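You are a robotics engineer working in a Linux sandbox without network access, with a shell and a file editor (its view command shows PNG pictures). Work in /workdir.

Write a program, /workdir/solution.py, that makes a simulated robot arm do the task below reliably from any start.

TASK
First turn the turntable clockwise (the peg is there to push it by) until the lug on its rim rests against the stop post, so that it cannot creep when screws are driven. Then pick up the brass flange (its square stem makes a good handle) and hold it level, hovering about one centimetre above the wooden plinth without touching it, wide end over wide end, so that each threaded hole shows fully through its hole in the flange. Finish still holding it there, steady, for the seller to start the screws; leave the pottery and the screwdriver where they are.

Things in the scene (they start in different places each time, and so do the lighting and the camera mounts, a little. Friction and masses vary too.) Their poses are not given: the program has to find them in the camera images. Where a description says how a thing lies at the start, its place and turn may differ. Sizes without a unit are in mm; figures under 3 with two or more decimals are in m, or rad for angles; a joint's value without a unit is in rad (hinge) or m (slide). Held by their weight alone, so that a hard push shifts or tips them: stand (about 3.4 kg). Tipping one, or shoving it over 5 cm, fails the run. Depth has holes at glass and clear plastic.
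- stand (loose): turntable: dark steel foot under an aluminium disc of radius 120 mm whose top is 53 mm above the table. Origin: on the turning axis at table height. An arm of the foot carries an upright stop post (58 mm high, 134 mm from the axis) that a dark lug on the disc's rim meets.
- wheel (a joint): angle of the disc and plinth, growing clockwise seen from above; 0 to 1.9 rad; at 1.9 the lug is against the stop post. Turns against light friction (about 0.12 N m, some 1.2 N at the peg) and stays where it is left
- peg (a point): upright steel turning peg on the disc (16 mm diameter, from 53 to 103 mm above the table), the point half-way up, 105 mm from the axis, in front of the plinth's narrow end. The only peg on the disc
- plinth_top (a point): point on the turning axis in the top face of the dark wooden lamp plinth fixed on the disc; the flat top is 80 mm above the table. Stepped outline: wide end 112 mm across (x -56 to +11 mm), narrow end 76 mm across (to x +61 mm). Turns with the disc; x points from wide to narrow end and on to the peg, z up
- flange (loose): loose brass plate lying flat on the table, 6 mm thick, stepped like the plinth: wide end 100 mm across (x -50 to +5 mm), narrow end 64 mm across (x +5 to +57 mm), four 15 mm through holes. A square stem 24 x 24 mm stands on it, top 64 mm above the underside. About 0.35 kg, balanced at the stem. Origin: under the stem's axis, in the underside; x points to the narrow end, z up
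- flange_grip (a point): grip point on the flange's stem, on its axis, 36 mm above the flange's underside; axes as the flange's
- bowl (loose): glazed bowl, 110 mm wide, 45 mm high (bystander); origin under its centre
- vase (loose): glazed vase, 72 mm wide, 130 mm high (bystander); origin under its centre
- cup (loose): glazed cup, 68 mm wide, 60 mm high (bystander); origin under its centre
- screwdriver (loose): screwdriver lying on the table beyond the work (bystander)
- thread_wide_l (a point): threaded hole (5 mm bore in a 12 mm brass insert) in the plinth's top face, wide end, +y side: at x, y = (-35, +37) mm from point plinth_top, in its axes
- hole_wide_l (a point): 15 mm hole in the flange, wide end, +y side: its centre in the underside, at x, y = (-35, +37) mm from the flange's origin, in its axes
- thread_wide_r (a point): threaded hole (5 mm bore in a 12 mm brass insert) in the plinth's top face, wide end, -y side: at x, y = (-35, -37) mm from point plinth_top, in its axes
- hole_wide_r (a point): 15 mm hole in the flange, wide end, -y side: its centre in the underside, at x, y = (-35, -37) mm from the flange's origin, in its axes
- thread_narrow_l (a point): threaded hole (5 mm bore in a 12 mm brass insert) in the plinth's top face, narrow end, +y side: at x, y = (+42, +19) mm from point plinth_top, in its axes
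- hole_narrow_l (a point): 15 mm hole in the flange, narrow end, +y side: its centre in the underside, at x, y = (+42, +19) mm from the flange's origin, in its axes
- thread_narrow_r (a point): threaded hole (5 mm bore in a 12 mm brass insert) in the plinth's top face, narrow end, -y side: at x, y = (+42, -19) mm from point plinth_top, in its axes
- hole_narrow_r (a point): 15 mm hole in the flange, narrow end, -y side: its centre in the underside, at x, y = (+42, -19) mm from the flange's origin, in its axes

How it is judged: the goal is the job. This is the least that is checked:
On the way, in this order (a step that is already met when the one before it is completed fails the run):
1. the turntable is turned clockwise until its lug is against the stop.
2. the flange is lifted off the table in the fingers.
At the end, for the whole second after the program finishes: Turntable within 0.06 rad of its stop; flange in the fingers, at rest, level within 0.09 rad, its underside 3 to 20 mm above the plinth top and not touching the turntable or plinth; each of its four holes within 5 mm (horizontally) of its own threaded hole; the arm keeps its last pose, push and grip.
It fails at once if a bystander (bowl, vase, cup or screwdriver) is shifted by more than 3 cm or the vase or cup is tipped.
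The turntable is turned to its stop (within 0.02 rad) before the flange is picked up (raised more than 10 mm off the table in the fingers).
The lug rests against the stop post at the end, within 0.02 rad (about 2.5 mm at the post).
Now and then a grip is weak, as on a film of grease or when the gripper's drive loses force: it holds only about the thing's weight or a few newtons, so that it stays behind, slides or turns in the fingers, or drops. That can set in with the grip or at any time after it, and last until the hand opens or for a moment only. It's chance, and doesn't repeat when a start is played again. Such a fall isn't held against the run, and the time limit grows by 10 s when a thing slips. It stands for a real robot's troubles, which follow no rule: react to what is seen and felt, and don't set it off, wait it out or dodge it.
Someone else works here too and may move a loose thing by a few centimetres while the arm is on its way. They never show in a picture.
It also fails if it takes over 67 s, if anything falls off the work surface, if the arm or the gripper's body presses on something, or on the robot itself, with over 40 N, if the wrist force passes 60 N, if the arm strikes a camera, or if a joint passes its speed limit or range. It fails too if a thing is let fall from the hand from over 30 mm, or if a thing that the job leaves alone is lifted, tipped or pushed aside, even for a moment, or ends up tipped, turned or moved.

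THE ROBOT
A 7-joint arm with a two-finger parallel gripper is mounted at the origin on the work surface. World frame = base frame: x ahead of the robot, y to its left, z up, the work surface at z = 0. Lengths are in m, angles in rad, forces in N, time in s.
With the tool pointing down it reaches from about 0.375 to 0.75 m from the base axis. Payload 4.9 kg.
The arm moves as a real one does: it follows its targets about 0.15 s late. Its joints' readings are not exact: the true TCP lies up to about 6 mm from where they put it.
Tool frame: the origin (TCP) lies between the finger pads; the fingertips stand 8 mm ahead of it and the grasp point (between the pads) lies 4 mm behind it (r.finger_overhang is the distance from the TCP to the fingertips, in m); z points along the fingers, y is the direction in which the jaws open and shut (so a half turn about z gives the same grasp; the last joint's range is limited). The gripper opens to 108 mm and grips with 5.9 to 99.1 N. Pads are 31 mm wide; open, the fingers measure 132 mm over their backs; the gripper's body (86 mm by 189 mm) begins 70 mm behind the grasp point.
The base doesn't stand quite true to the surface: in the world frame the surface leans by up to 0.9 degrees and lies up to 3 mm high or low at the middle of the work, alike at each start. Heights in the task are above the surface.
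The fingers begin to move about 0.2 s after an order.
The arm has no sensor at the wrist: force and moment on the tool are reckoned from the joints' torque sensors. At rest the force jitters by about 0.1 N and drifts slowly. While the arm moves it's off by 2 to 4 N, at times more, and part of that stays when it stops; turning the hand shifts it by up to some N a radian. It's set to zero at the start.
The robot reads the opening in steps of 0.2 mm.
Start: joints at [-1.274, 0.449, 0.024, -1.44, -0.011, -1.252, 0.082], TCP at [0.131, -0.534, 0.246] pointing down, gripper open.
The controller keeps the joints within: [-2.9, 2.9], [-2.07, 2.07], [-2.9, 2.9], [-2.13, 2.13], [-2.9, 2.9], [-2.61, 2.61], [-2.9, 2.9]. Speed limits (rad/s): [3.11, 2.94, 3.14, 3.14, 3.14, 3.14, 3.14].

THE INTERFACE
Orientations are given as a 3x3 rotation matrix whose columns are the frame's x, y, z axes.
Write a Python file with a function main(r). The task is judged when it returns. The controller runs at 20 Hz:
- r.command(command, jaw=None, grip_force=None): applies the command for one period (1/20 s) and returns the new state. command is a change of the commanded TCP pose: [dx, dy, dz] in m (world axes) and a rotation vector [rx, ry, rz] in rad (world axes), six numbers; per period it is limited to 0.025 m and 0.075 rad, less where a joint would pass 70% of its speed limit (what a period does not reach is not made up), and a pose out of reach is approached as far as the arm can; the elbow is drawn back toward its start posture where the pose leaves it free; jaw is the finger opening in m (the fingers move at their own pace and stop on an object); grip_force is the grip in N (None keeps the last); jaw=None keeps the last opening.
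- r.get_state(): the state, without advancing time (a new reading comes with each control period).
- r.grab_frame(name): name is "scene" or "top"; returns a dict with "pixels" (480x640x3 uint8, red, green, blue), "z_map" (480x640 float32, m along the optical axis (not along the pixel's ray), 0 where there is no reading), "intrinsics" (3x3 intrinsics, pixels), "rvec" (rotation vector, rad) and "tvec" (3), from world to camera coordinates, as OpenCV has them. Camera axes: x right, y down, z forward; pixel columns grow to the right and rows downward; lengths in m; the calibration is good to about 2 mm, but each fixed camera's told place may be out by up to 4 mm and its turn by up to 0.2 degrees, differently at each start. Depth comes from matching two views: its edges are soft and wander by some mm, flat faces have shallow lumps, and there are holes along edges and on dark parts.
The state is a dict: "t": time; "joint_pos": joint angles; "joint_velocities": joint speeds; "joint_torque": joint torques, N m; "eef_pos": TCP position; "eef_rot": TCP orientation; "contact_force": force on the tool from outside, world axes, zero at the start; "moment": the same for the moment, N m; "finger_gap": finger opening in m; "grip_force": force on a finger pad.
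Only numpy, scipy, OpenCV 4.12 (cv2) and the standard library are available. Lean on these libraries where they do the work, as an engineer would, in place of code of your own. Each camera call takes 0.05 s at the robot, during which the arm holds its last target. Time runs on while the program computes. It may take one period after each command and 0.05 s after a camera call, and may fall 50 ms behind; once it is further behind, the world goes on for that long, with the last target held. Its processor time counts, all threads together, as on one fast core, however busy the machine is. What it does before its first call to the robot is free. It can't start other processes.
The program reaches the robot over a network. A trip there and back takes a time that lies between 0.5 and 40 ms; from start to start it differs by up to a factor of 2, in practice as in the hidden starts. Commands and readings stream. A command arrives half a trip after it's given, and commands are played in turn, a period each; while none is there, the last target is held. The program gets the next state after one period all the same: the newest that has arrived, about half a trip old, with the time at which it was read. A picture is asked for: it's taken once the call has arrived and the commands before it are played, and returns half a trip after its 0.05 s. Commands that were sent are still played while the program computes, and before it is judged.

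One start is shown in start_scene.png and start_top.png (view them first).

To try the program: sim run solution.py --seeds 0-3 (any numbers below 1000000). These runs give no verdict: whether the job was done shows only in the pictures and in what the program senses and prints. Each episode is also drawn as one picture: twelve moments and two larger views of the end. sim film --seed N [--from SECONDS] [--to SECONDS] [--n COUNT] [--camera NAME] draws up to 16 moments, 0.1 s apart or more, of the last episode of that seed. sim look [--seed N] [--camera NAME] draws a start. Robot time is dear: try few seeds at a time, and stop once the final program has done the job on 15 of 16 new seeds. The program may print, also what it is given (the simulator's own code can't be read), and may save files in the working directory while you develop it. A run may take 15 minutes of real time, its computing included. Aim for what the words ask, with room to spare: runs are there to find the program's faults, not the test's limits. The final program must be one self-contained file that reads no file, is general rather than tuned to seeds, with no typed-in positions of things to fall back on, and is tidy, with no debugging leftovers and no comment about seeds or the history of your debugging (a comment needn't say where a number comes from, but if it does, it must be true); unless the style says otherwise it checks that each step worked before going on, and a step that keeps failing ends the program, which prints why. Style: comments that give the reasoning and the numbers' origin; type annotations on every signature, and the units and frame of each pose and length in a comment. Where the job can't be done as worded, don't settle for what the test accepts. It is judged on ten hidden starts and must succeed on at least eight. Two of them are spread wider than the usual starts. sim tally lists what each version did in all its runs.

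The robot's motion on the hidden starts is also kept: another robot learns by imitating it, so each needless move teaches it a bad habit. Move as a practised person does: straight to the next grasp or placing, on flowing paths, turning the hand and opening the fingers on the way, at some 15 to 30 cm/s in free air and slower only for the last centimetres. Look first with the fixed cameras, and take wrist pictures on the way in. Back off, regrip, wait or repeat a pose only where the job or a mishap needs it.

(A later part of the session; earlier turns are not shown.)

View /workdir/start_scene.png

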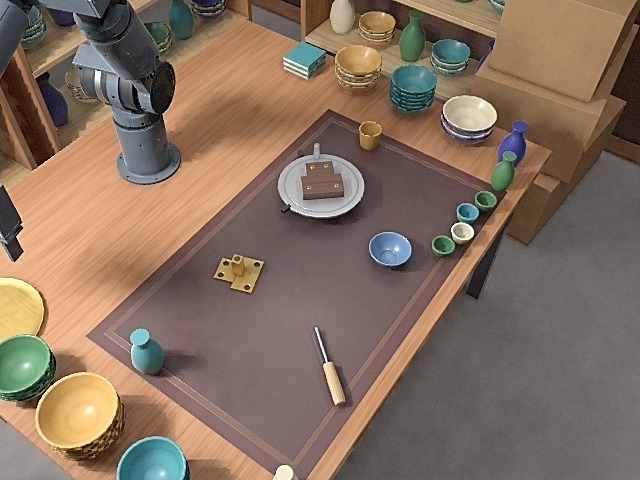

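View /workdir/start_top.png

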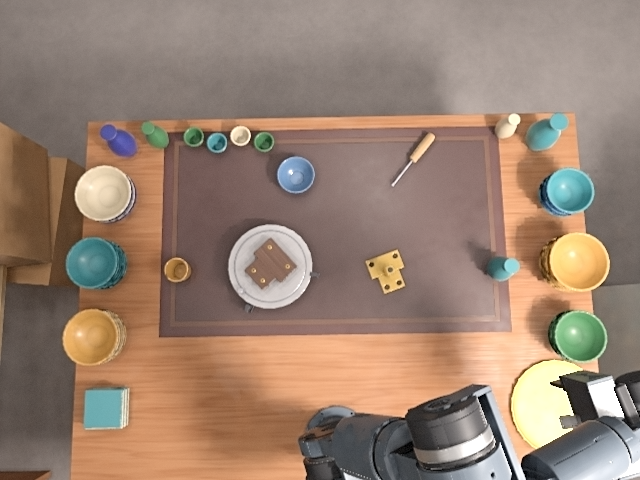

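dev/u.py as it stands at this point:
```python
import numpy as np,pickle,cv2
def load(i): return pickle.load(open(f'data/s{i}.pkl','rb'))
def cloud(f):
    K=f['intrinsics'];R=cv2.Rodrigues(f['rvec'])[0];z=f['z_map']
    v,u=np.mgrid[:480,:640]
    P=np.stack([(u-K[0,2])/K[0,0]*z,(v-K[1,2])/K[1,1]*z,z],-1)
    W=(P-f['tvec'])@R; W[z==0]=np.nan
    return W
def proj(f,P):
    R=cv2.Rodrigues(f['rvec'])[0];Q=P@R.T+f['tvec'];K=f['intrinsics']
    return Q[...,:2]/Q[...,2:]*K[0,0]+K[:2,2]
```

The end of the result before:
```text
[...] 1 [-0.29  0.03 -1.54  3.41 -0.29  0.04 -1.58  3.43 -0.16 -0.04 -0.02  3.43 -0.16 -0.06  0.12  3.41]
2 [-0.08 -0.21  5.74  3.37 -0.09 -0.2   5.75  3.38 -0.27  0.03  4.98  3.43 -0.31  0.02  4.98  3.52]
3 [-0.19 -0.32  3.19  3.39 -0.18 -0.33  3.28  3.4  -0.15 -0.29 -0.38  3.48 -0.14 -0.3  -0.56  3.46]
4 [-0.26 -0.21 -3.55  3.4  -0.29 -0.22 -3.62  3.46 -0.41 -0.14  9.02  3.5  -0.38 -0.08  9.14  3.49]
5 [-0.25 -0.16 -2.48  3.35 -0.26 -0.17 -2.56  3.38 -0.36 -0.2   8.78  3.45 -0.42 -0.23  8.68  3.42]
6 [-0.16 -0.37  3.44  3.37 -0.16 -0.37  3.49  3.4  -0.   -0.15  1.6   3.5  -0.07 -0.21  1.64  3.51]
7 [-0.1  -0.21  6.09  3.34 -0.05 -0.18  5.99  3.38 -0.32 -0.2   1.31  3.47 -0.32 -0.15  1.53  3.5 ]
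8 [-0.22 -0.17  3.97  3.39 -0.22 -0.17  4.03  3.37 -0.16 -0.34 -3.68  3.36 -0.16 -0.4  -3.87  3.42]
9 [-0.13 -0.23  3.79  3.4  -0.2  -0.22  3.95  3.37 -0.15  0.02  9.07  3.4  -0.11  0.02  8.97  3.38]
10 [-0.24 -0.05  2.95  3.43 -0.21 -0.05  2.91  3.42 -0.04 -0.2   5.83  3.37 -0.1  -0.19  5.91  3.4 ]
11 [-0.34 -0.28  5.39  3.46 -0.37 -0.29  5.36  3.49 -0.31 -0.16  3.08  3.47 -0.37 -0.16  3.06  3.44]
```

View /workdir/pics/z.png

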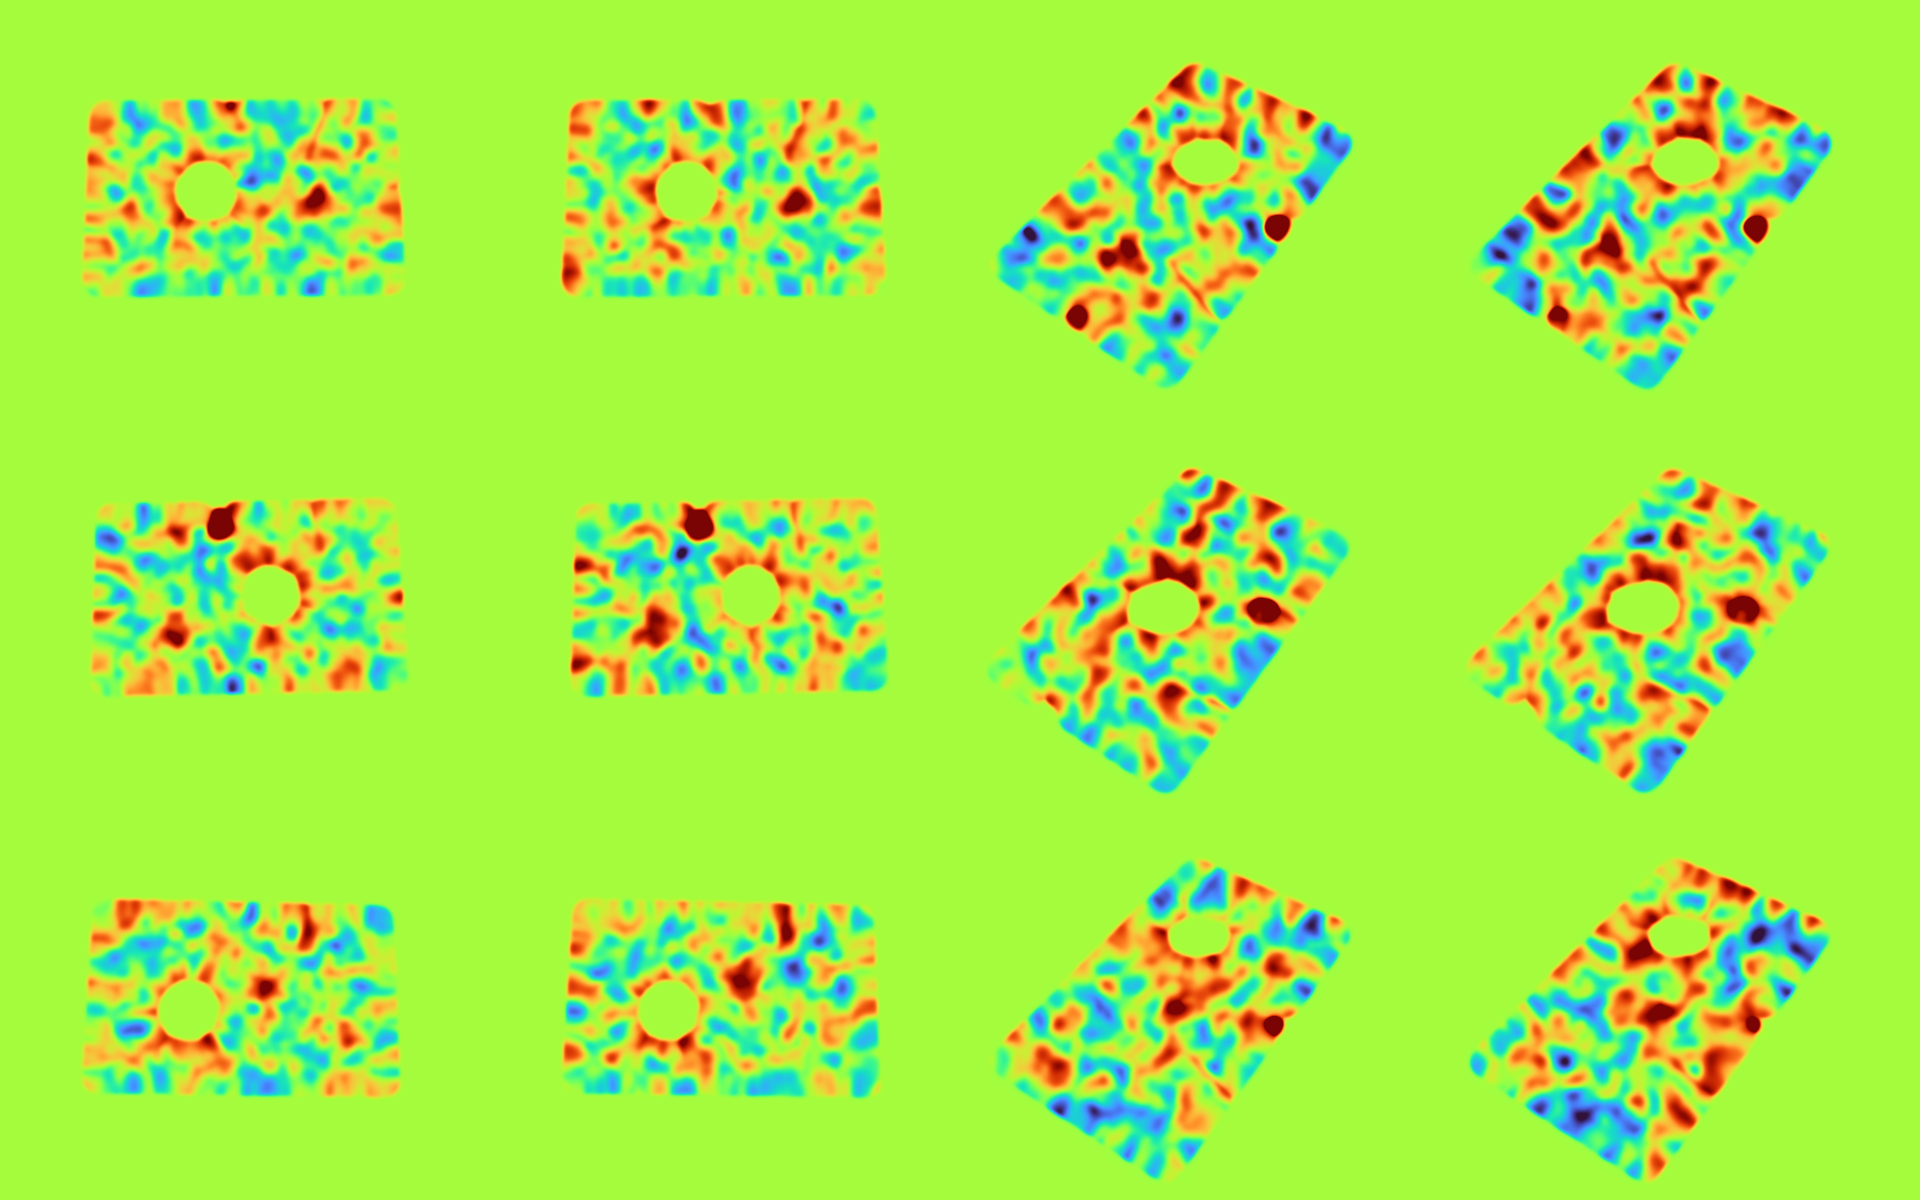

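```bash
cd /workdir; cat > dev/v4.py <<'E'
import sys; sys.path.insert(0,'dev')
from u import *
ims=[]
for i in range(12):
    s,fr=load(i); f=fr['top'][0];W=cloud(f);p=f['pixels'].astype('f4');Y=2*p[...,1]-p[...,0]-p[...,2]
    m=(Y>15)&(abs(W[...,2])<.02)&(W[...,0]>.33)&(W[...,0]<.72)&(abs(W[...,1])<.35)
    n,l,st,_=cv2.connectedComponentsWithStats(m.astype('u1'));k=1+np.argmax(st[1:,4]);c=np.nanmean(W[l==k],0);print(c)
    for n in('top','scene'):
        f=fr[n][0];u,v=proj(f,c).astype(int);sl=np.s_[v-32:v+32,u-32:u+32]
        p=f['pixels'][sl].astype('f4');Y=2*p[...,1]-p[...,0]-p[...,2]
        ims.append(cv2.resize(f['pixels'][sl][...,::-1],None,fx=5,fy=5,interpolation=cv2.INTER_NEAREST))
        if n=='scene': ims.append(cv2.resize(cv2.cvtColor(np.clip(Y*2+80,0,255).astype('u1'),cv2.COLOR_GRAY2BGR),None,fx=5,fy=5,interpolation=cv2.INTER_NEAREST))
cv2.imwrite('pics/z.png',np.vstack([np.hstack(ims[i*6:i*6+6]) for i in range(6)]))
E
python3 dev/v4.py
```

View /workdir/pics/z.png

```text
[ 0.52434891 -0.21933859  0.00890871]
[0.43499598 0.22788864 0.00356138]
[ 0.5807255  -0.05789192  0.00951886]
[0.60986951 0.07777961 0.00738836]
[ 0.55429397 -0.22118539  0.00200227]
[0.43219901 0.19367555 0.00158146]
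[ 0.53177538 -0.17723741  0.0103812 ]
[0.47171952 0.07015025 0.01072316]
[ 0.5161329  -0.26393224  0.00948193]
[0.54579604 0.21983712 0.00840795]
[ 0.45979192 -0.27277692  0.00863012]
[ 0.44246361 -0.22607841  0.01246034]
```

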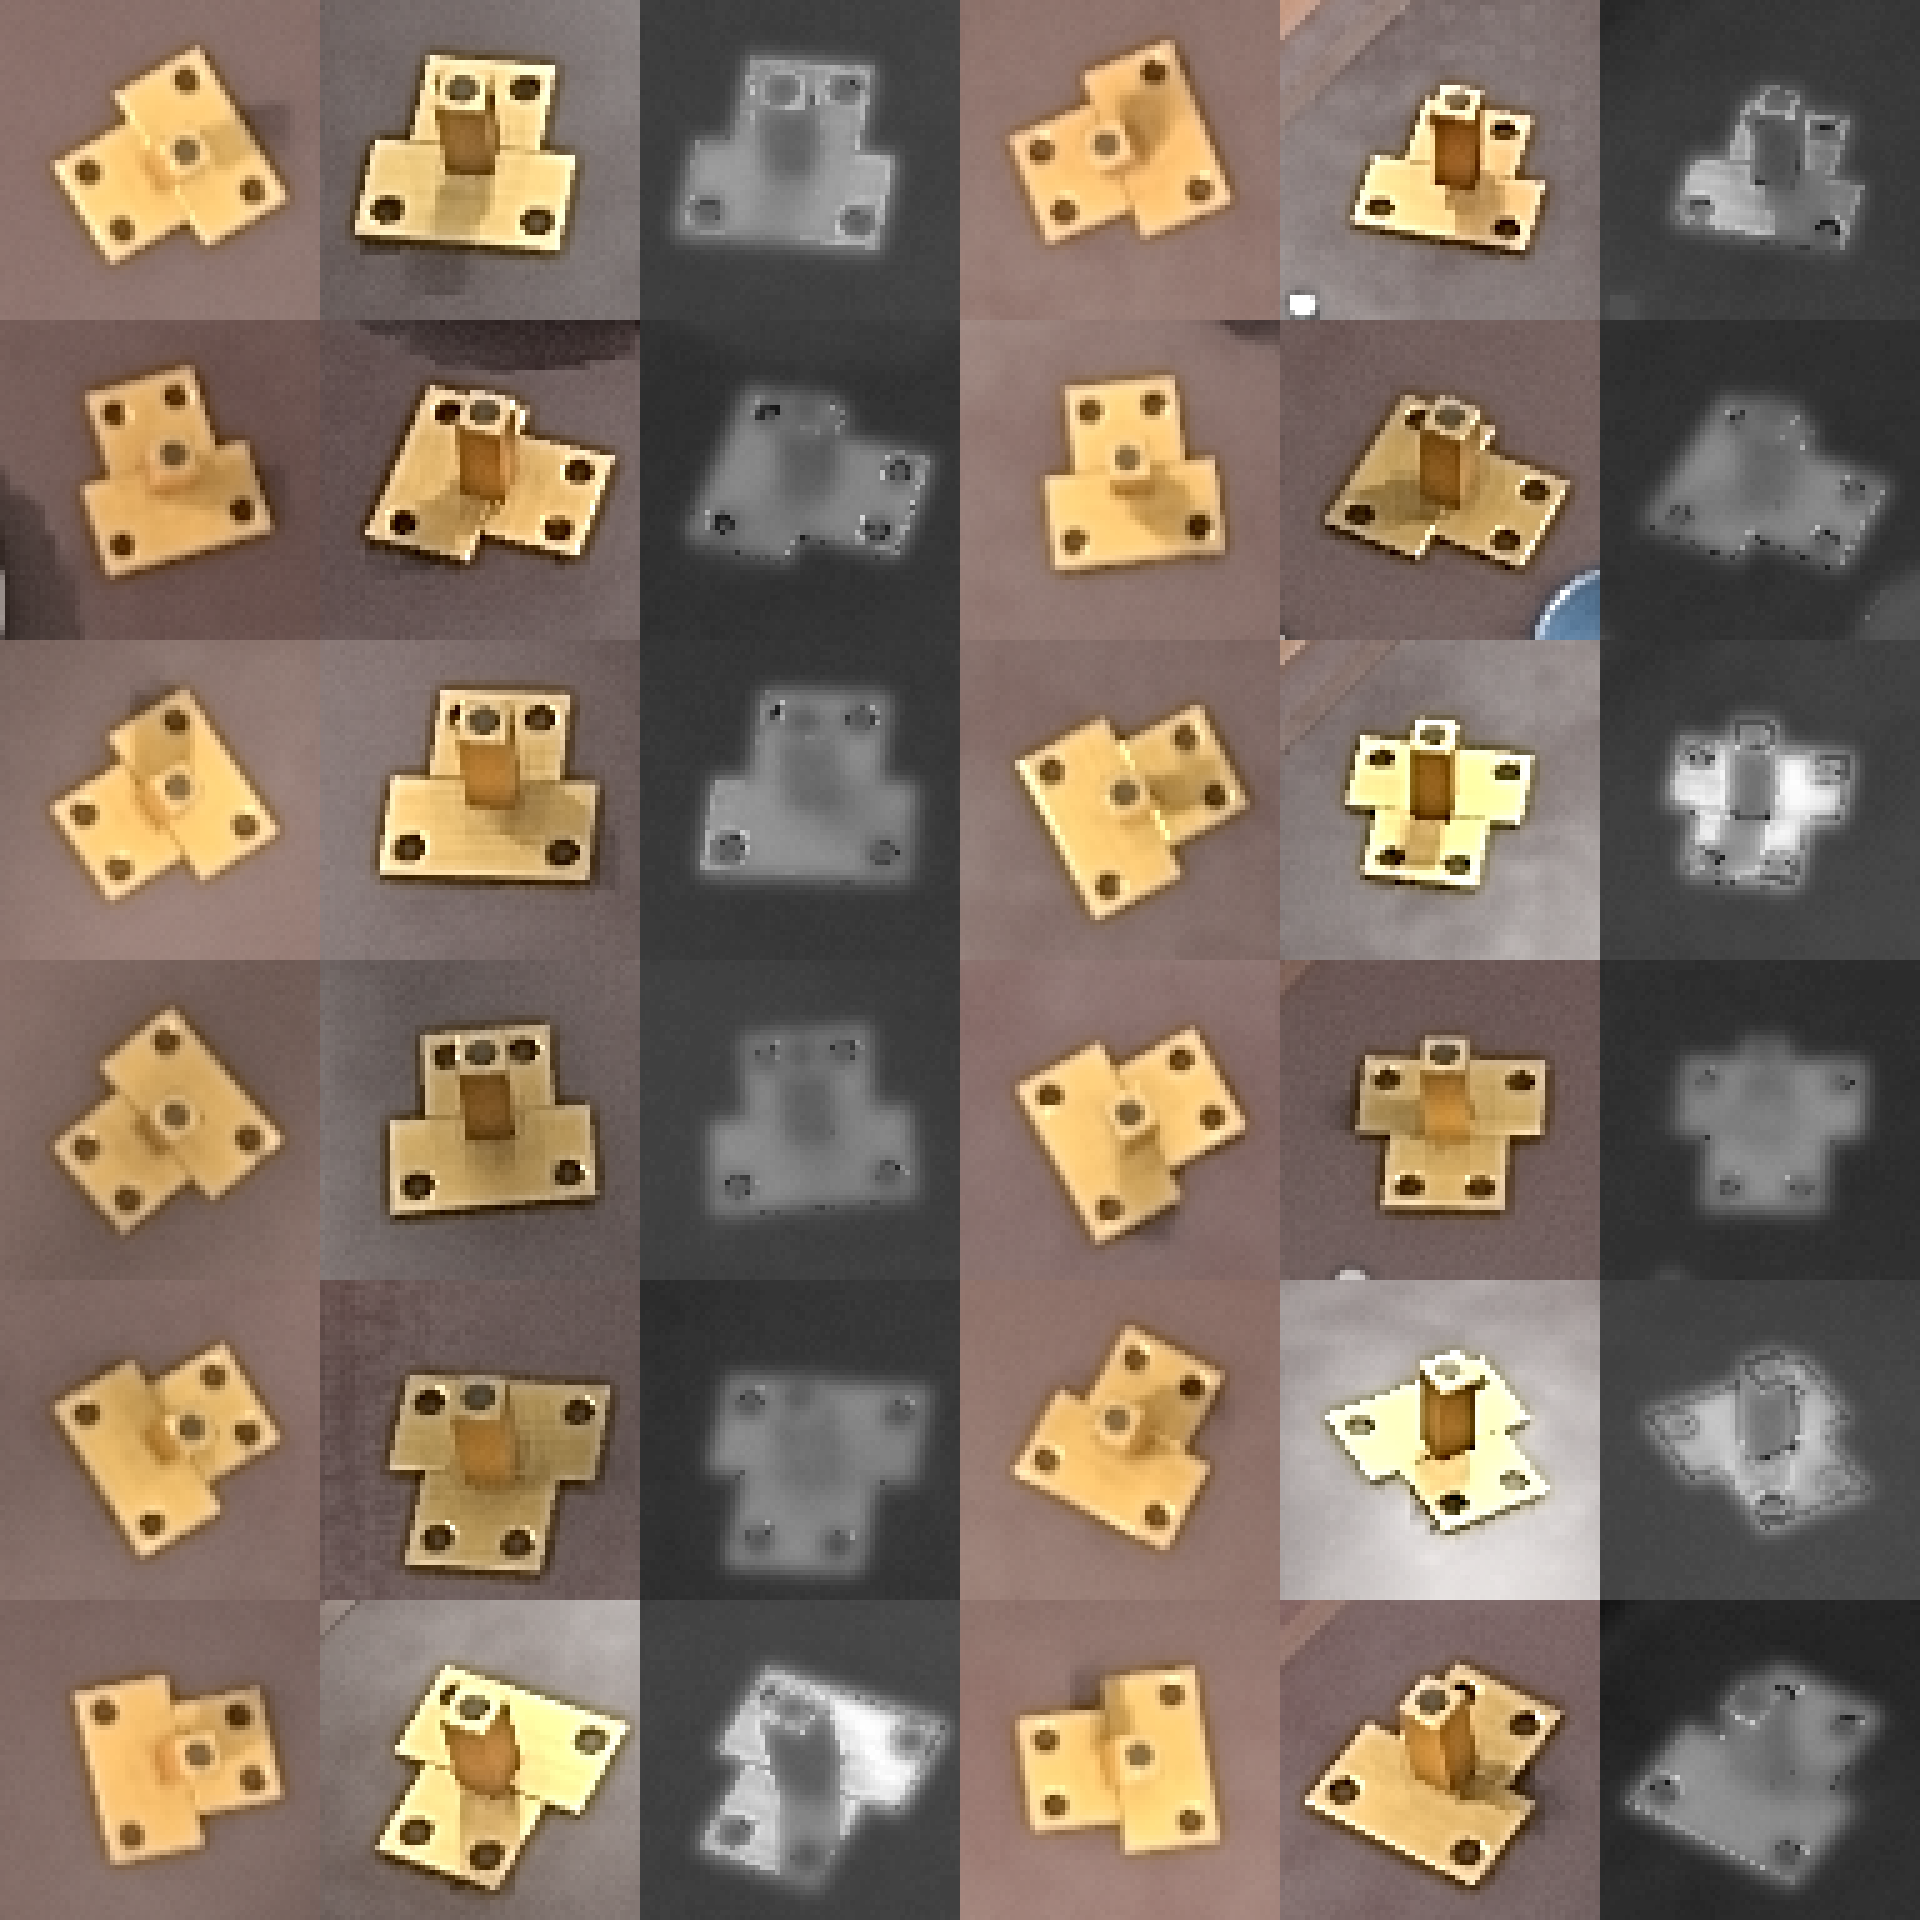

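```bash
cd /workdir; cat > dev/see.py <<'E'
from __future__ import annotations

from dataclasses import dataclass
from typing import Any, Callable

import cv2
import numpy as np
from scipy.spatial.transform import Rotation

cv2.setNumThreads(1)  # processor time counts for all threads together

Array = np.ndarray

# ---------------------------------------------------------------- the things
# From the task's description; m, in each thing's own frame, heights above the table.
DISC_RADIUS, DISC_TOP, PLINTH_TOP = 0.120, 0.053, 0.080
PEG_ORBIT, PEG_RADIUS, PEG_TOP = 0.105, 0.008, 0.103
POST_ORBIT = 0.134
WHEEL_RANGE = 1.9  # rad
PLATE, STEM_WIDTH, STEM_TOP = 0.006, 0.024, 0.064
HOLES = np.array([[-35, 37], [-35, -37], [42, 19], [42, -19]]) / 1000
HOLE_RADIUS, INSERT_RADIUS = 0.0075, 0.006


def stepped(x0: float, x1: float, x2: float, wide: float, narrow: float) -> Array:
    """Counter-clockwise corners (m, own frame) of a stepped outline given in mm."""
    w, n = wide / 2, narrow / 2
    return np.array([[x0, -w], [x1, -w], [x1, -n], [x2, -n], [x2, n], [x1, n], [x1, w], [x0, w]]) / 1000


PLINTH_OUTLINE = stepped(-56, 11, 61, 112, 76)
FLANGE_OUTLINE = stepped(-50, 5, 57, 100, 64)


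def wrap(angle: float) -> float:
    """The same angle (rad) within +-pi."""
    return (angle + np.pi) % (2 * np.pi) - np.pi


def heading(angle: float | Array) -> Array:
    """Horizontal unit vector(s) at an angle (rad) from the x axis."""
    return np.stack([np.cos(angle), np.sin(angle)], -1)


def turned(points: Array, angle: float) -> Array:
    """Points (..., 2) turned counter-clockwise about the origin by an angle (rad)."""
    c, s = np.cos(angle), np.sin(angle)
    return points @ np.array([[c, s], [-s, c]])


# ---------------------------------------------------------------- cameras
WORK_CENTRE, WORK_HALF = np.array([0.55, 0.0]), np.array([0.30, 0.54])  # m, table frame: the arm's reach and a margin
CELL = 0.003  # m, grid of the plan views: about one pixel of either camera


class Camera:
    """A fixed camera, referred to the table that it sees itself, which takes out its height and tilt errors."""

    def __init__(self, frame: dict[str, Array]) -> None:
        rotation = cv2.Rodrigues(frame["rvec"])[0]
        self.eye = -rotation.T @ frame["tvec"]  # m, world frame until levelled, then table frame
        v, u = np.mgrid[:480, :640]
        back = rotation.T @ np.linalg.inv(frame["intrinsics"])  # pixel to ray, per m of depth
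        rays = u[::4, ::4, None] * back[:, 0] + v[::4, ::4, None] * back[:, 1] + back[:, 2]
        cloud = (self.eye + rays * frame["z_map"][::4, ::4, None]).reshape(-1, 3)
        cloud = cloud[(np.abs(cloud[:, :2] - WORK_CENTRE) < 0.85 * WORK_HALF).all(1)]
        design = np.c_[cloud[:, :2], np.ones(len(cloud))]
        self.plane = np.zeros(3)  # world z of the table = plane . (x, y, 1), m
        for band in (0.025, 0.012, 0.009, 0.009):  # m; the depth noise is about 3.5 mm
            flat = np.abs(cloud[:, 2] - design @ self.plane) < band
            self.plane = np.linalg.lstsq(design[flat], cloud[flat, 2], rcond=None)[0]
        level = np.eye(3)
        level[2, :2] = -self.plane[:2]
        self.eye = level @ self.eye - [0, 0, self.plane[2]]
        self.back = level @ back
        self.forward = np.linalg.inv(self.back)
        self.fall = (u * self.back[2, 0] + v * self.back[2, 1] + self.back[2, 2]).astype(np.float32)

    def project(self, points: Array) -> Array:
        """Pixels (column, row) of points (m, table frame)."""
        q = (points - self.eye) @ self.forward.T
        return q[..., :2] / q[..., 2:]


def sample(image: Array, pixels: Array, mode: int = cv2.INTER_LINEAR) -> Array:
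    """Values of an image at a two-dimensional array of pixels (column, row)."""
    return cv2.remap(image, pixels.astype(np.float32), None, mode, borderMode=cv2.BORDER_REPLICATE)


class View:
    """One picture as brightness, brass tint and height above the table (m)."""

    def __init__(self, camera: Camera, frame: dict[str, Array]) -> None:
        self.camera = camera
        red, green, blue = cv2.split(frame["pixels"].astype(np.float32))
        self.grey = cv2.GaussianBlur(0.3 * red + 0.59 * green + 0.11 * blue, (5, 5), 0.7)
        # Brass is yellow (+30 and more); the mat, the woods and the aluminium are red or grey (+10 and less).
        self.brass = (2 * green - red - blue > 14).astype(np.float32)
        # Thin holes take the depth behind them; wide ones (dark parts of the arm) stay 0 and so count as very high.
        depth = frame["z_map"]
        depth = np.where(depth > 0, depth, cv2.dilate(depth, np.ones((3, 3))))
        self.height = cv2.medianBlur(np.float32(camera.eye[2]) + camera.fall * depth, 3)
        # Depth edges wander by a pixel or two, so whatever hides something is grown by that much.
        self.cover = cv2.dilate(self.height, np.ones((5, 5)))

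    def plan(self, image: Array, centre: Array, half: Array, z: float) -> Array:
        """The image redrawn on the level z (m) over centre +- half (m, table frame); rows run along y, columns along x."""
        size = 2 * np.round(half / CELL).astype(int) + 1
        corner = np.r_[centre - CELL * (size // 2), z] - self.camera.eye
        to_pixel = self.camera.forward @ np.c_[[CELL, 0, 0], [0, CELL, 0], corner]
        return cv2.warpPerspective(image, to_pixel, tuple(size), flags=cv2.INTER_LINEAR | cv2.WARP_INVERSE_MAP)


# ---------------------------------------------------------------- coarse search
YAWS = np.arange(48) * 2 * np.pi / 48  # rad; half a step is 4 mm at a corner, which the edge fit takes up


def template(outline: Array, band: float) -> Array:
    """+1 inside an outline (m, about the template's centre), -1 in a band (m) around it, scaled to a best score of 1."""
    n = int((np.linalg.norm(outline, axis=1).max() + band) / CELL) + 1
    inside = np.zeros((2 * n + 1, 2 * n + 1), np.uint8)
    cv2.fillPoly(inside, [np.round((outline / CELL + n) * 16).astype(np.int32)], 1, shift=4)
    around = cv2.distanceTransform(1 - inside, cv2.DIST_L2, 5) * CELL <= band
    shape = 2.0 * inside - around
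    return (shape / np.abs(shape).sum()).astype(np.float32)


DISC_TEMPLATE = template(DISC_RADIUS * heading(YAWS), 0.03)
PLINTH_TEMPLATES = [template(turned(PLINTH_OUTLINE, yaw), 0.02) for yaw in YAWS]
FLANGE_TEMPLATES = [template(turned(FLANGE_OUTLINE, yaw), 0.015) for yaw in YAWS]


def best_match(evidence: Array, templates: list[Array]) -> tuple[float, Array, int]:
    """Best score, its offset from the middle of the plan view (m, table axes) and the index of its template."""
    best = (-1.0, np.zeros(2), 0)
    for index, shape in enumerate(templates):
        scores = cv2.matchTemplate(evidence.astype(np.float32), shape, cv2.TM_CCORR)
        _, score, _, place = cv2.minMaxLoc(scores)
        if score > best[0]:
            best = (score, CELL * (np.array(place) - np.array(scores.shape[::-1]) // 2), index)
    return best


def with_margin(half: float | Array, shape: Array) -> Array:
    """Half size (m) of the plan view in which a template can move by +- half (m)."""
    return np.ones(2) * half + CELL * (len(shape) // 2)


# ---------------------------------------------------------------- edge fit
def outline_edges(outline: Array, z: float) -> Array:
    """Rows (x, y, z, outward normal x, y) every 3 mm along an outline, clear of its corners; m, own frame."""
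    rows = []
    for a, b in zip(outline, np.roll(outline, -1, 0)):
        length = np.linalg.norm(b - a)
        along = (b - a) / length
        rows += [[*(a + s * along), z, along[1], -along[0]] for s in np.arange(0.004, length - 0.003, CELL)]
    return np.array(rows)


def circle_edges(centres: Array, radius: float, z: float, count: int) -> Array:
    """Rows (x, y, z, outward normal x, y) around circles; m, own frame."""
    ring = heading(np.arange(count) * 2 * np.pi / count)
    return np.vstack([np.c_[centre + radius * ring, np.full(count, z), ring] for centre in centres])


INWARD = np.array([1, 1, 1, -1, -1])  # the fit wants each normal to point from bright to dark
FLANGE_EDGES = [outline_edges(FLANGE_OUTLINE, PLATE), circle_edges(HOLES, HOLE_RADIUS, PLATE, 16) * INWARD]
PLINTH_EDGES = outline_edges(PLINTH_OUTLINE, PLINTH_TOP) * INWARD
INSERT_EDGES = circle_edges(HOLES, INSERT_RADIUS, PLINTH_TOP, 16)
RIM_EDGES = circle_edges(np.zeros((1, 2)), DISC_RADIUS, DISC_TOP, 120)


@dataclass
class Fit:
    """A measured pose and how far to trust it."""

    pose: Array  # x, y, z (m) and yaw (rad) of the thing's origin, table frame
    agree: float  # share of the unhidden model edges that lie on an edge in the picture
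    spread: float  # m, standard error at the holes' distance from the origin

    def good(self) -> bool:
        """Whether the model lies on the picture and enough of it shows to fix the pose."""
        return self.agree > 0.6 and self.spread < 0.0008


def fit_edges(view: View, groups: list[Array], pose: Array, ceiling: float) -> Fit:
    """Slide and turn a level model, from a pose (m, rad, table frame), onto the picture's edges.

    Pixels higher than the ceiling (m above the table) hide the model. Glare makes bright faces
    look larger, so each group of edges may also swell by an amount of its own.
    """
    edges = np.vstack(groups)
    swell = np.repeat(np.eye(len(groups)), [len(group) for group in groups], 0)
    steps = np.arange(-18, 19) / 4  # pixels across an edge
    pose = pose.copy()
    for reach in (3.5, 2.5, 1.5, 1.5):  # pixels
        arms, normals = turned(edges[:, :2], pose[3]), turned(edges[:, 3:], pose[3])
        points = np.c_[arms, edges[:, 2]] + pose[:3]
        pixels = view.camera.project(points)
        along = view.camera.project(points + 0.001 * np.c_[-normals[:, 1], normals[:, 0], np.zeros(len(arms))]) - pixels
        across = np.c_[-along[:, 1], along[:, 0]] / np.linalg.norm(along, axis=1, keepdims=True)
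        out = view.camera.project(points + 0.001 * np.c_[normals, np.zeros(len(arms))]) - pixels
        gain = (out * across).sum(1) / 0.001  # pixels per m along the normal
        across *= np.sign(gain)[:, None]
        profile = sample(view.grey, pixels[:, None] + steps[:, None] * across[:, None], cv2.INTER_CUBIC)
        drop, offsets = profile[:, :-4] - profile[:, 4:], steps[2:-2]
        peak = np.argmax(np.where(np.abs(offsets) <= reach, drop, -np.inf), 1)
        before, top, after = (drop[np.arange(len(peak)), peak + i] for i in (-1, 0, 1))
        miss = offsets[peak] + np.clip((after - before) / np.maximum(2 * top - before - after, 1e-3), -1, 1) / 8
        shown = sample(view.cover, pixels[None], cv2.INTER_NEAREST)[0] < ceiling
        found = shown & (top > 5) & (top >= np.maximum(before, after))  # 5 grey levels a pixel is above the noise
        lever = arms[:, 0] * normals[:, 1] - arms[:, 1] * normals[:, 0]
        design = np.c_[np.abs(gain)[:, None] * np.c_[normals, lever / 0.05], swell]
        damping = np.diag([1e3] * 3 + [3.0] * len(groups))
        change = np.zeros(design.shape[1])
        for width in (reach, reach / 2, reach / 3):  # reweighted least squares, closing in on the inliers
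            weight = found / (1 + ((miss - design @ change) / width) ** 2) ** 2
            normal = design.T @ (weight[:, None] * design) + damping
            change = np.linalg.solve(normal, design.T @ (weight * miss))
        pose += [change[0], change[1], 0, change[2] / 0.05]
    on_edge = found & (np.abs(miss - design @ change) < 0.6)
    fit = Fit(pose, on_edge.sum() / max(shown.sum(), 1), 0.5 * np.sqrt(np.trace(np.linalg.inv(normal)[:3, :3])))
    fit.dbg = (pixels, shown, on_edge, change[3:])
    return fit


def fit_stand(view: View, pose: Array) -> Fit:
    """Refine the turntable's pose (axis at table height, yaw of the plinth; m, rad, table frame)."""
    towards = turned(view.camera.eye[:2] - pose[:2], -pose[3])
    # A side of the plinth that faces the camera meets the bright disc at its foot, the others at their top.
    plinth = PLINTH_EDGES.copy()
    plinth[plinth[:, 3:] @ towards < 0, 2] = DISC_TOP
    # The disc's own side blurs the rim that faces the camera.
    rim = RIM_EDGES[RIM_EDGES[:, 3:] @ towards < 0.15]
    return fit_edges(view, [plinth, INSERT_EDGES, rim], pose, PLINTH_TOP + 0.012)


def find_stand(view: View, centre: Array, half: float | Array) -> Fit:
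    """Look for the turntable with its axis in centre +- half (m, table frame)."""
    height = view.plan(view.height, centre, with_margin(half, DISC_TEMPLATE), DISC_TOP)
    evidence = 1.0 * (height < PLINTH_TOP + 0.012) - 2.0 * (height < DISC_TOP - 0.012)  # 0 where hidden
    centre = centre + best_match(evidence, [DISC_TEMPLATE])[1]
    height = view.plan(view.height, centre, with_margin(0.006, PLINTH_TEMPLATES[0]), PLINTH_TOP)
    evidence = 1.0 * (height < PLINTH_TOP + 0.012) - 2.0 * (height < PLINTH_TOP - 0.008)
    _, offset, index = best_match(evidence, PLINTH_TEMPLATES)
    return fit_stand(view, np.r_[centre + offset / 2, 0, YAWS[index]])


def find_flange(view: View, centre: Array, half: float | Array, z: float) -> Fit:
    """Look for the level flange with its origin in centre +- half and its underside at z (m, table frame)."""
    size = with_margin(half, FLANGE_TEMPLATES[0])
    rise = view.plan(view.height, centre, size, z + PLATE) - (z + PLATE)
    brass = view.plan(view.brass, centre, size, z + PLATE) * (rise > -0.02)
    evidence = (2 * brass - 1) * (rise < 0.015)  # 0 where hidden
    _, offset, index = best_match(evidence, FLANGE_TEMPLATES)
    return fit_edges(view, FLANGE_EDGES, np.r_[centre + offset, z, YAWS[index]], z + PLATE + 0.02)


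def rim_profile(view: View, stand: Array, angles: Array) -> Array:
    """How much stands at the height of lug and post (0 to 1) at angles (rad) from the plinth's x axis."""
    radii = POST_ORBIT + np.arange(-0.003, 0.0061, 0.001)
    xy = stand[:2] + radii[:, None, None] * heading(stand[3] + angles)
    height = sample(view.height, view.camera.project(np.dstack([xy, np.full(xy.shape[:2], 0.055)])))
    return (np.clip((height - 0.025) / 0.02, 0, 1) * (height < 0.07)).mean(0)
E
cat > dev/t1.py <<'E'
import sys,time; sys.path.insert(0,'dev')
from u import load
from see import *
np.set_printoptions(precision=2,suppress=True,linewidth=200)
def draw(f,fit,half=55,k=3):
    px,sh,on,_=fit.dbg;u,v=px.mean(0).astype(int)
    im=cv2.resize(cv2.getRectSubPix(f['pixels'][...,::-1].copy(),(2*half+1,2*half+1),(float(u),float(v))),None,fx=k,fy=k,interpolation=cv2.INTER_CUBIC)
    for p,s,o in zip(px,sh,on):
        q=(p-[u-half,v-half]+.5)*k-.5
        cv2.circle(im,tuple(np.round(q).astype(int)),1 if k>3 else 0,(0,255,0) if o else (0,0,255) if s else (255,0,0),-1)
    return im
if __name__=='__main__':
  ims=[];prof=[]
  for i in range(12):
    s,fr=load(i);res={}
    for n in('top','scene'):
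        t0=time.process_time();c=Camera(fr[n][0]);t1=time.process_time();v=View(c,fr[n][0]);t2=time.process_time()
        a=find_stand(v,WORK_CENTRE,WORK_HALF);t3=time.process_time();b=find_flange(v,WORK_CENTRE,WORK_HALF,0);t4=time.process_time()
        find_flange(v,b.pose[:2],.06,0);t5=time.process_time()
        res[n]=(a,b);ims+=[draw(fr[n][0],a,52),draw(fr[n][0],b,31,5)]
        ang=np.arange(0,2*np.pi,.005);p=rim_profile(v,a.pose,ang);prof.append(np.tile(p*255,(20,1)))
        pk=[]
        q=np.convolve(p,np.ones(21)/21,'same')
        for _ in range(2):
            k=np.argmax(q);sl=slice(max(k-25,0),k+26);pk.append((ang[sl]*p[sl]).sum()/p[sl].sum());q[max(k-40,0):k+40]=0
        print(i,n,a.pose*[1e3,1e3,1,57.3],'%.2f %.2f'%(a.agree,a.spread*1e3),a.dbg[3],b.pose*[1e3,1e3,1,57.3],'%.2f %.2f'%(b.agree,b.spread*1e3),b.dbg[3],'%.3f %.3f'%tuple(sorted(pk)))
    print('    diff',(res['top'][0].pose-res['scene'][0].pose)*[1e3,1e3,1,57.3],(res['top'][1].pose-res['scene'][1].pose)*[1e3,1e3,1,57.3],np.diff([t0,t1,t2,t3,t4,t5])*1e3)
  cv2.imwrite('pics/z.png',np.vstack([np.hstack(ims[i*6:i*6+6]) for i in range(6)]))
  cv2.imwrite('pics/p.png',np.vstack(prof))
E
python3 dev/t1.py
```

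View /workdir/pics/z.png

```text
0 top [554.72 104.76   0.    98.98] 0.95 0.27 [ 0.17  0.06 -0.02] [ 525.27 -219.2     0.    119.17] 1.00 0.29 [0.26 0.24] 0.701 2.215
0 scene [548.17 105.61   0.    98.95] 0.96 0.31 [ 0.61 -0.12 -0.1 ] [ 518.12 -219.33    0.    119.11] 1.00 0.29 [ 0.06 -0.09] 0.706 2.195
    diff [ 6.55 -0.85  0.    0.03] [7.15 0.14 0.   0.07] [ 11.91   8.92  33.48 100.61  40.23]
1 top [540.43 -62.98   0.   122.2 ] 0.92 0.28 [ 0.14  0.06 -0.24] [442.26 229.17   0.   111.15] 1.00 0.31 [0.14 0.2 ] 1.036 2.209
1 scene [542.38 -67.31   0.   122.24] 0.94 0.28 [ 0.42 -0.09 -0.36] [445.24 223.94   0.   110.98] 1.00 0.40 [0.08 0.08] 1.042 2.201
    diff [-1.95  4.33  0.   -0.04] [-2.98  5.23  0.    0.17] [ 9.75  5.93 35.26 81.69 39.03]
2 top [501.79 155.53   0.    71.56] 0.88 0.27 [ 0.09  0.1  -0.19] [574.28 -56.81   0.   142.98] 0.18 0.90 [-0.14  0.02] 1.235 2.229
2 scene [497.4  158.14   0.    71.57] 0.95 0.31 [ 0.42  0.11 -0.33] [583.97 -55.69   0.    17.12] 1.00 0.32 [0.08 0.11] 1.256 2.226
    diff [ 4.39 -2.61  0.   -0.01] [ -9.69  -1.13   0.   125.86] [ 9.9   5.02 28.48 72.66 33.17]
3 top [ 582.41 -197.76    0.    113.42] 0.89 0.29 [-0.03  0.12 -0.07] [614.21  75.9    0.     8.09] 1.00 0.30 [0.15 0.22] 0.877 2.221
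3 scene [ 581.44 -195.18    0.    113.52] 0.88 0.28 [ 0.18  0.1  -0.26] [612.74  78.57   0.     8.16] 1.00 0.35 [0.09 0.09] 0.902 2.214
    diff [ 0.97 -2.58  0.   -0.1 ] [ 1.47 -2.67  0.   -0.07] [ 9.24  5.67 29.65 74.57 29.77]
4 top [563.24 207.48   0.    95.52] 0.87 0.30 [ 0.2   0.03 -0.08] [ 555.88 -218.49    0.    122.34] 0.99 0.32 [0.14 0.12] 0.817 2.194
4 scene [561.48 206.48   0.    95.92] 0.83 0.35 [ 0.41  0.12 -0.26] [ 557.01 -217.39    0.    122.74] 1.00 0.29 [-0.01 -0.05] 0.800 2.210
    diff [ 1.76  0.99  0.   -0.4 ] [-1.13 -1.09  0.   -0.4 ] [ 9.17  5.96 36.53 99.19 39.84]
5 top [ 422.54 -214.9     0.     83.41] 0.91 0.27 [ 0.07  0.02 -0.09] [435.2  187.98   0.   296.63] 1.00 0.30 [0.22 0.2 ] 1.150 2.199
5 scene [ 425.66 -220.23    0.     83.61] 0.95 0.27 [ 0.57 -0.03 -0.5 ] [436.8  179.19   0.   296.67] 1.00 0.37 [0.08 0.09] 1.194 2.235
    diff [-3.12  5.33  0.   -0.2 ] [-1.61  8.79  0.   -0.04] [12.58  6.61 35.78 99.96 39.72]
6 top [525.89 161.4    0.   106.64] 0.77 0.32 [-0.08  0.09 -0.26] [ 530.64 -174.91    0.    130.11] 1.00 0.30 [0.11 0.09] 0.858 2.205
6 scene [526.66 164.     0.   106.51] 0.81 0.35 [ 0.34  0.15 -0.22] [ 531.87 -172.23    0.    130.02] 1.00 0.30 [ 0.06 -0.04] 0.836 2.254
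    diff [-0.77 -2.6   0.    0.13] [-1.23 -2.68  0.    0.08] [ 8.92  5.01 26.82 68.46 30.34]
7 top [ 559.19 -211.2     0.    101.13] 0.96 0.27 [ 0.17  0.06 -0.14] [473.8   66.5    0.   299.92] 1.00 0.31 [0.07 0.26] 0.811 2.194
7 scene [ 557.64 -207.94    0.    101.02] 0.96 0.25 [ 0.3  -0.08 -0.28] [472.37  71.48   0.   299.86] 1.00 0.34 [0.1  0.08] 0.830 2.236
    diff [ 1.54 -3.25  0.    0.12] [ 1.42 -4.99  0.    0.06] [ 9.37  4.71 32.89 87.95 29.39]
8 top [514.69 249.82   0.   145.95] 0.96 0.27 [-0.03  0.07 -0.1 ] [ 519.91 -267.9     0.    301.12] 1.00 0.31 [0.08 0.19] 0.510 2.221
8 scene [518.56 251.04   0.   146.07] 0.82 0.36 [ 0.29  0.06 -0.24] [ 524.67 -268.11    0.    301.06] 1.00 0.28 [0.09 0.03] 0.489 2.252
    diff [-3.86 -1.22  0.   -0.12] [-4.75  0.21  0.    0.06] [11.16  5.82 36.71 98.04 39.67]
9 top [ 447.34 -223.49    0.    103.54] 0.98 0.25 [ 0.18  0.02 -0.24] [552.34 217.32   0.   331.57] 1.00 0.31 [0.14 0.27] 1.199 2.210
9 scene [ 443.74 -223.29    0.    103.7 ] 0.96 0.25 [ 0.49 -0.04 -0.55] [548.11 216.89   0.   331.82] 0.99 0.40 [ 0.1  -0.02] 1.227 2.230
    diff [ 3.6  -0.2   0.   -0.17] [ 4.24  0.43  0.   -0.25] [11.03  5.27 35.66 95.37 39.96]
10 top [507.82 115.69   0.   108.61] 0.86 0.30 [ 0.01  0.07 -0.23] [ 461.97 -279.37    0.    282.78] 1.00 0.30 [0.18 0.14] 0.618 2.218
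10 scene [512.99 117.48   0.   108.79] 0.95 0.31 [ 0.52 -0.05 -0.4 ] [ 468.44 -277.92    0.    282.77] 1.00 0.31 [ 0.02 -0.15] 0.627 2.248
    diff [-5.17 -1.79  0.   -0.18] [-6.47 -1.45  0.    0.02] [ 9.93  5.66 35.57 94.21 40.39]
11 top [487.48  79.75   0.    87.87] 0.92 0.26 [ 0.18  0.2  -0.13] [ 444.14 -224.54    0.     96.12] 1.00 0.31 [0.14 0.28] 0.901 2.210
11 scene [488.22  76.79   0.    87.84] 0.95 0.29 [ 0.39  0.16 -0.22] [ 445.18 -227.86    0.     96.17] 1.00 0.31 [0.03 0.  ] 0.916 2.213
    diff [-0.75  2.96  0.    0.04] [-1.04  3.32  0.   -0.05] [ 9.77  6.01 37.77 97.38 37.68]
[ WARN:0@5.432] global loadsave.cpp:1063 imwrite_ Unsupported depth image for selected encoder is fallbacked to CV_8U.
```

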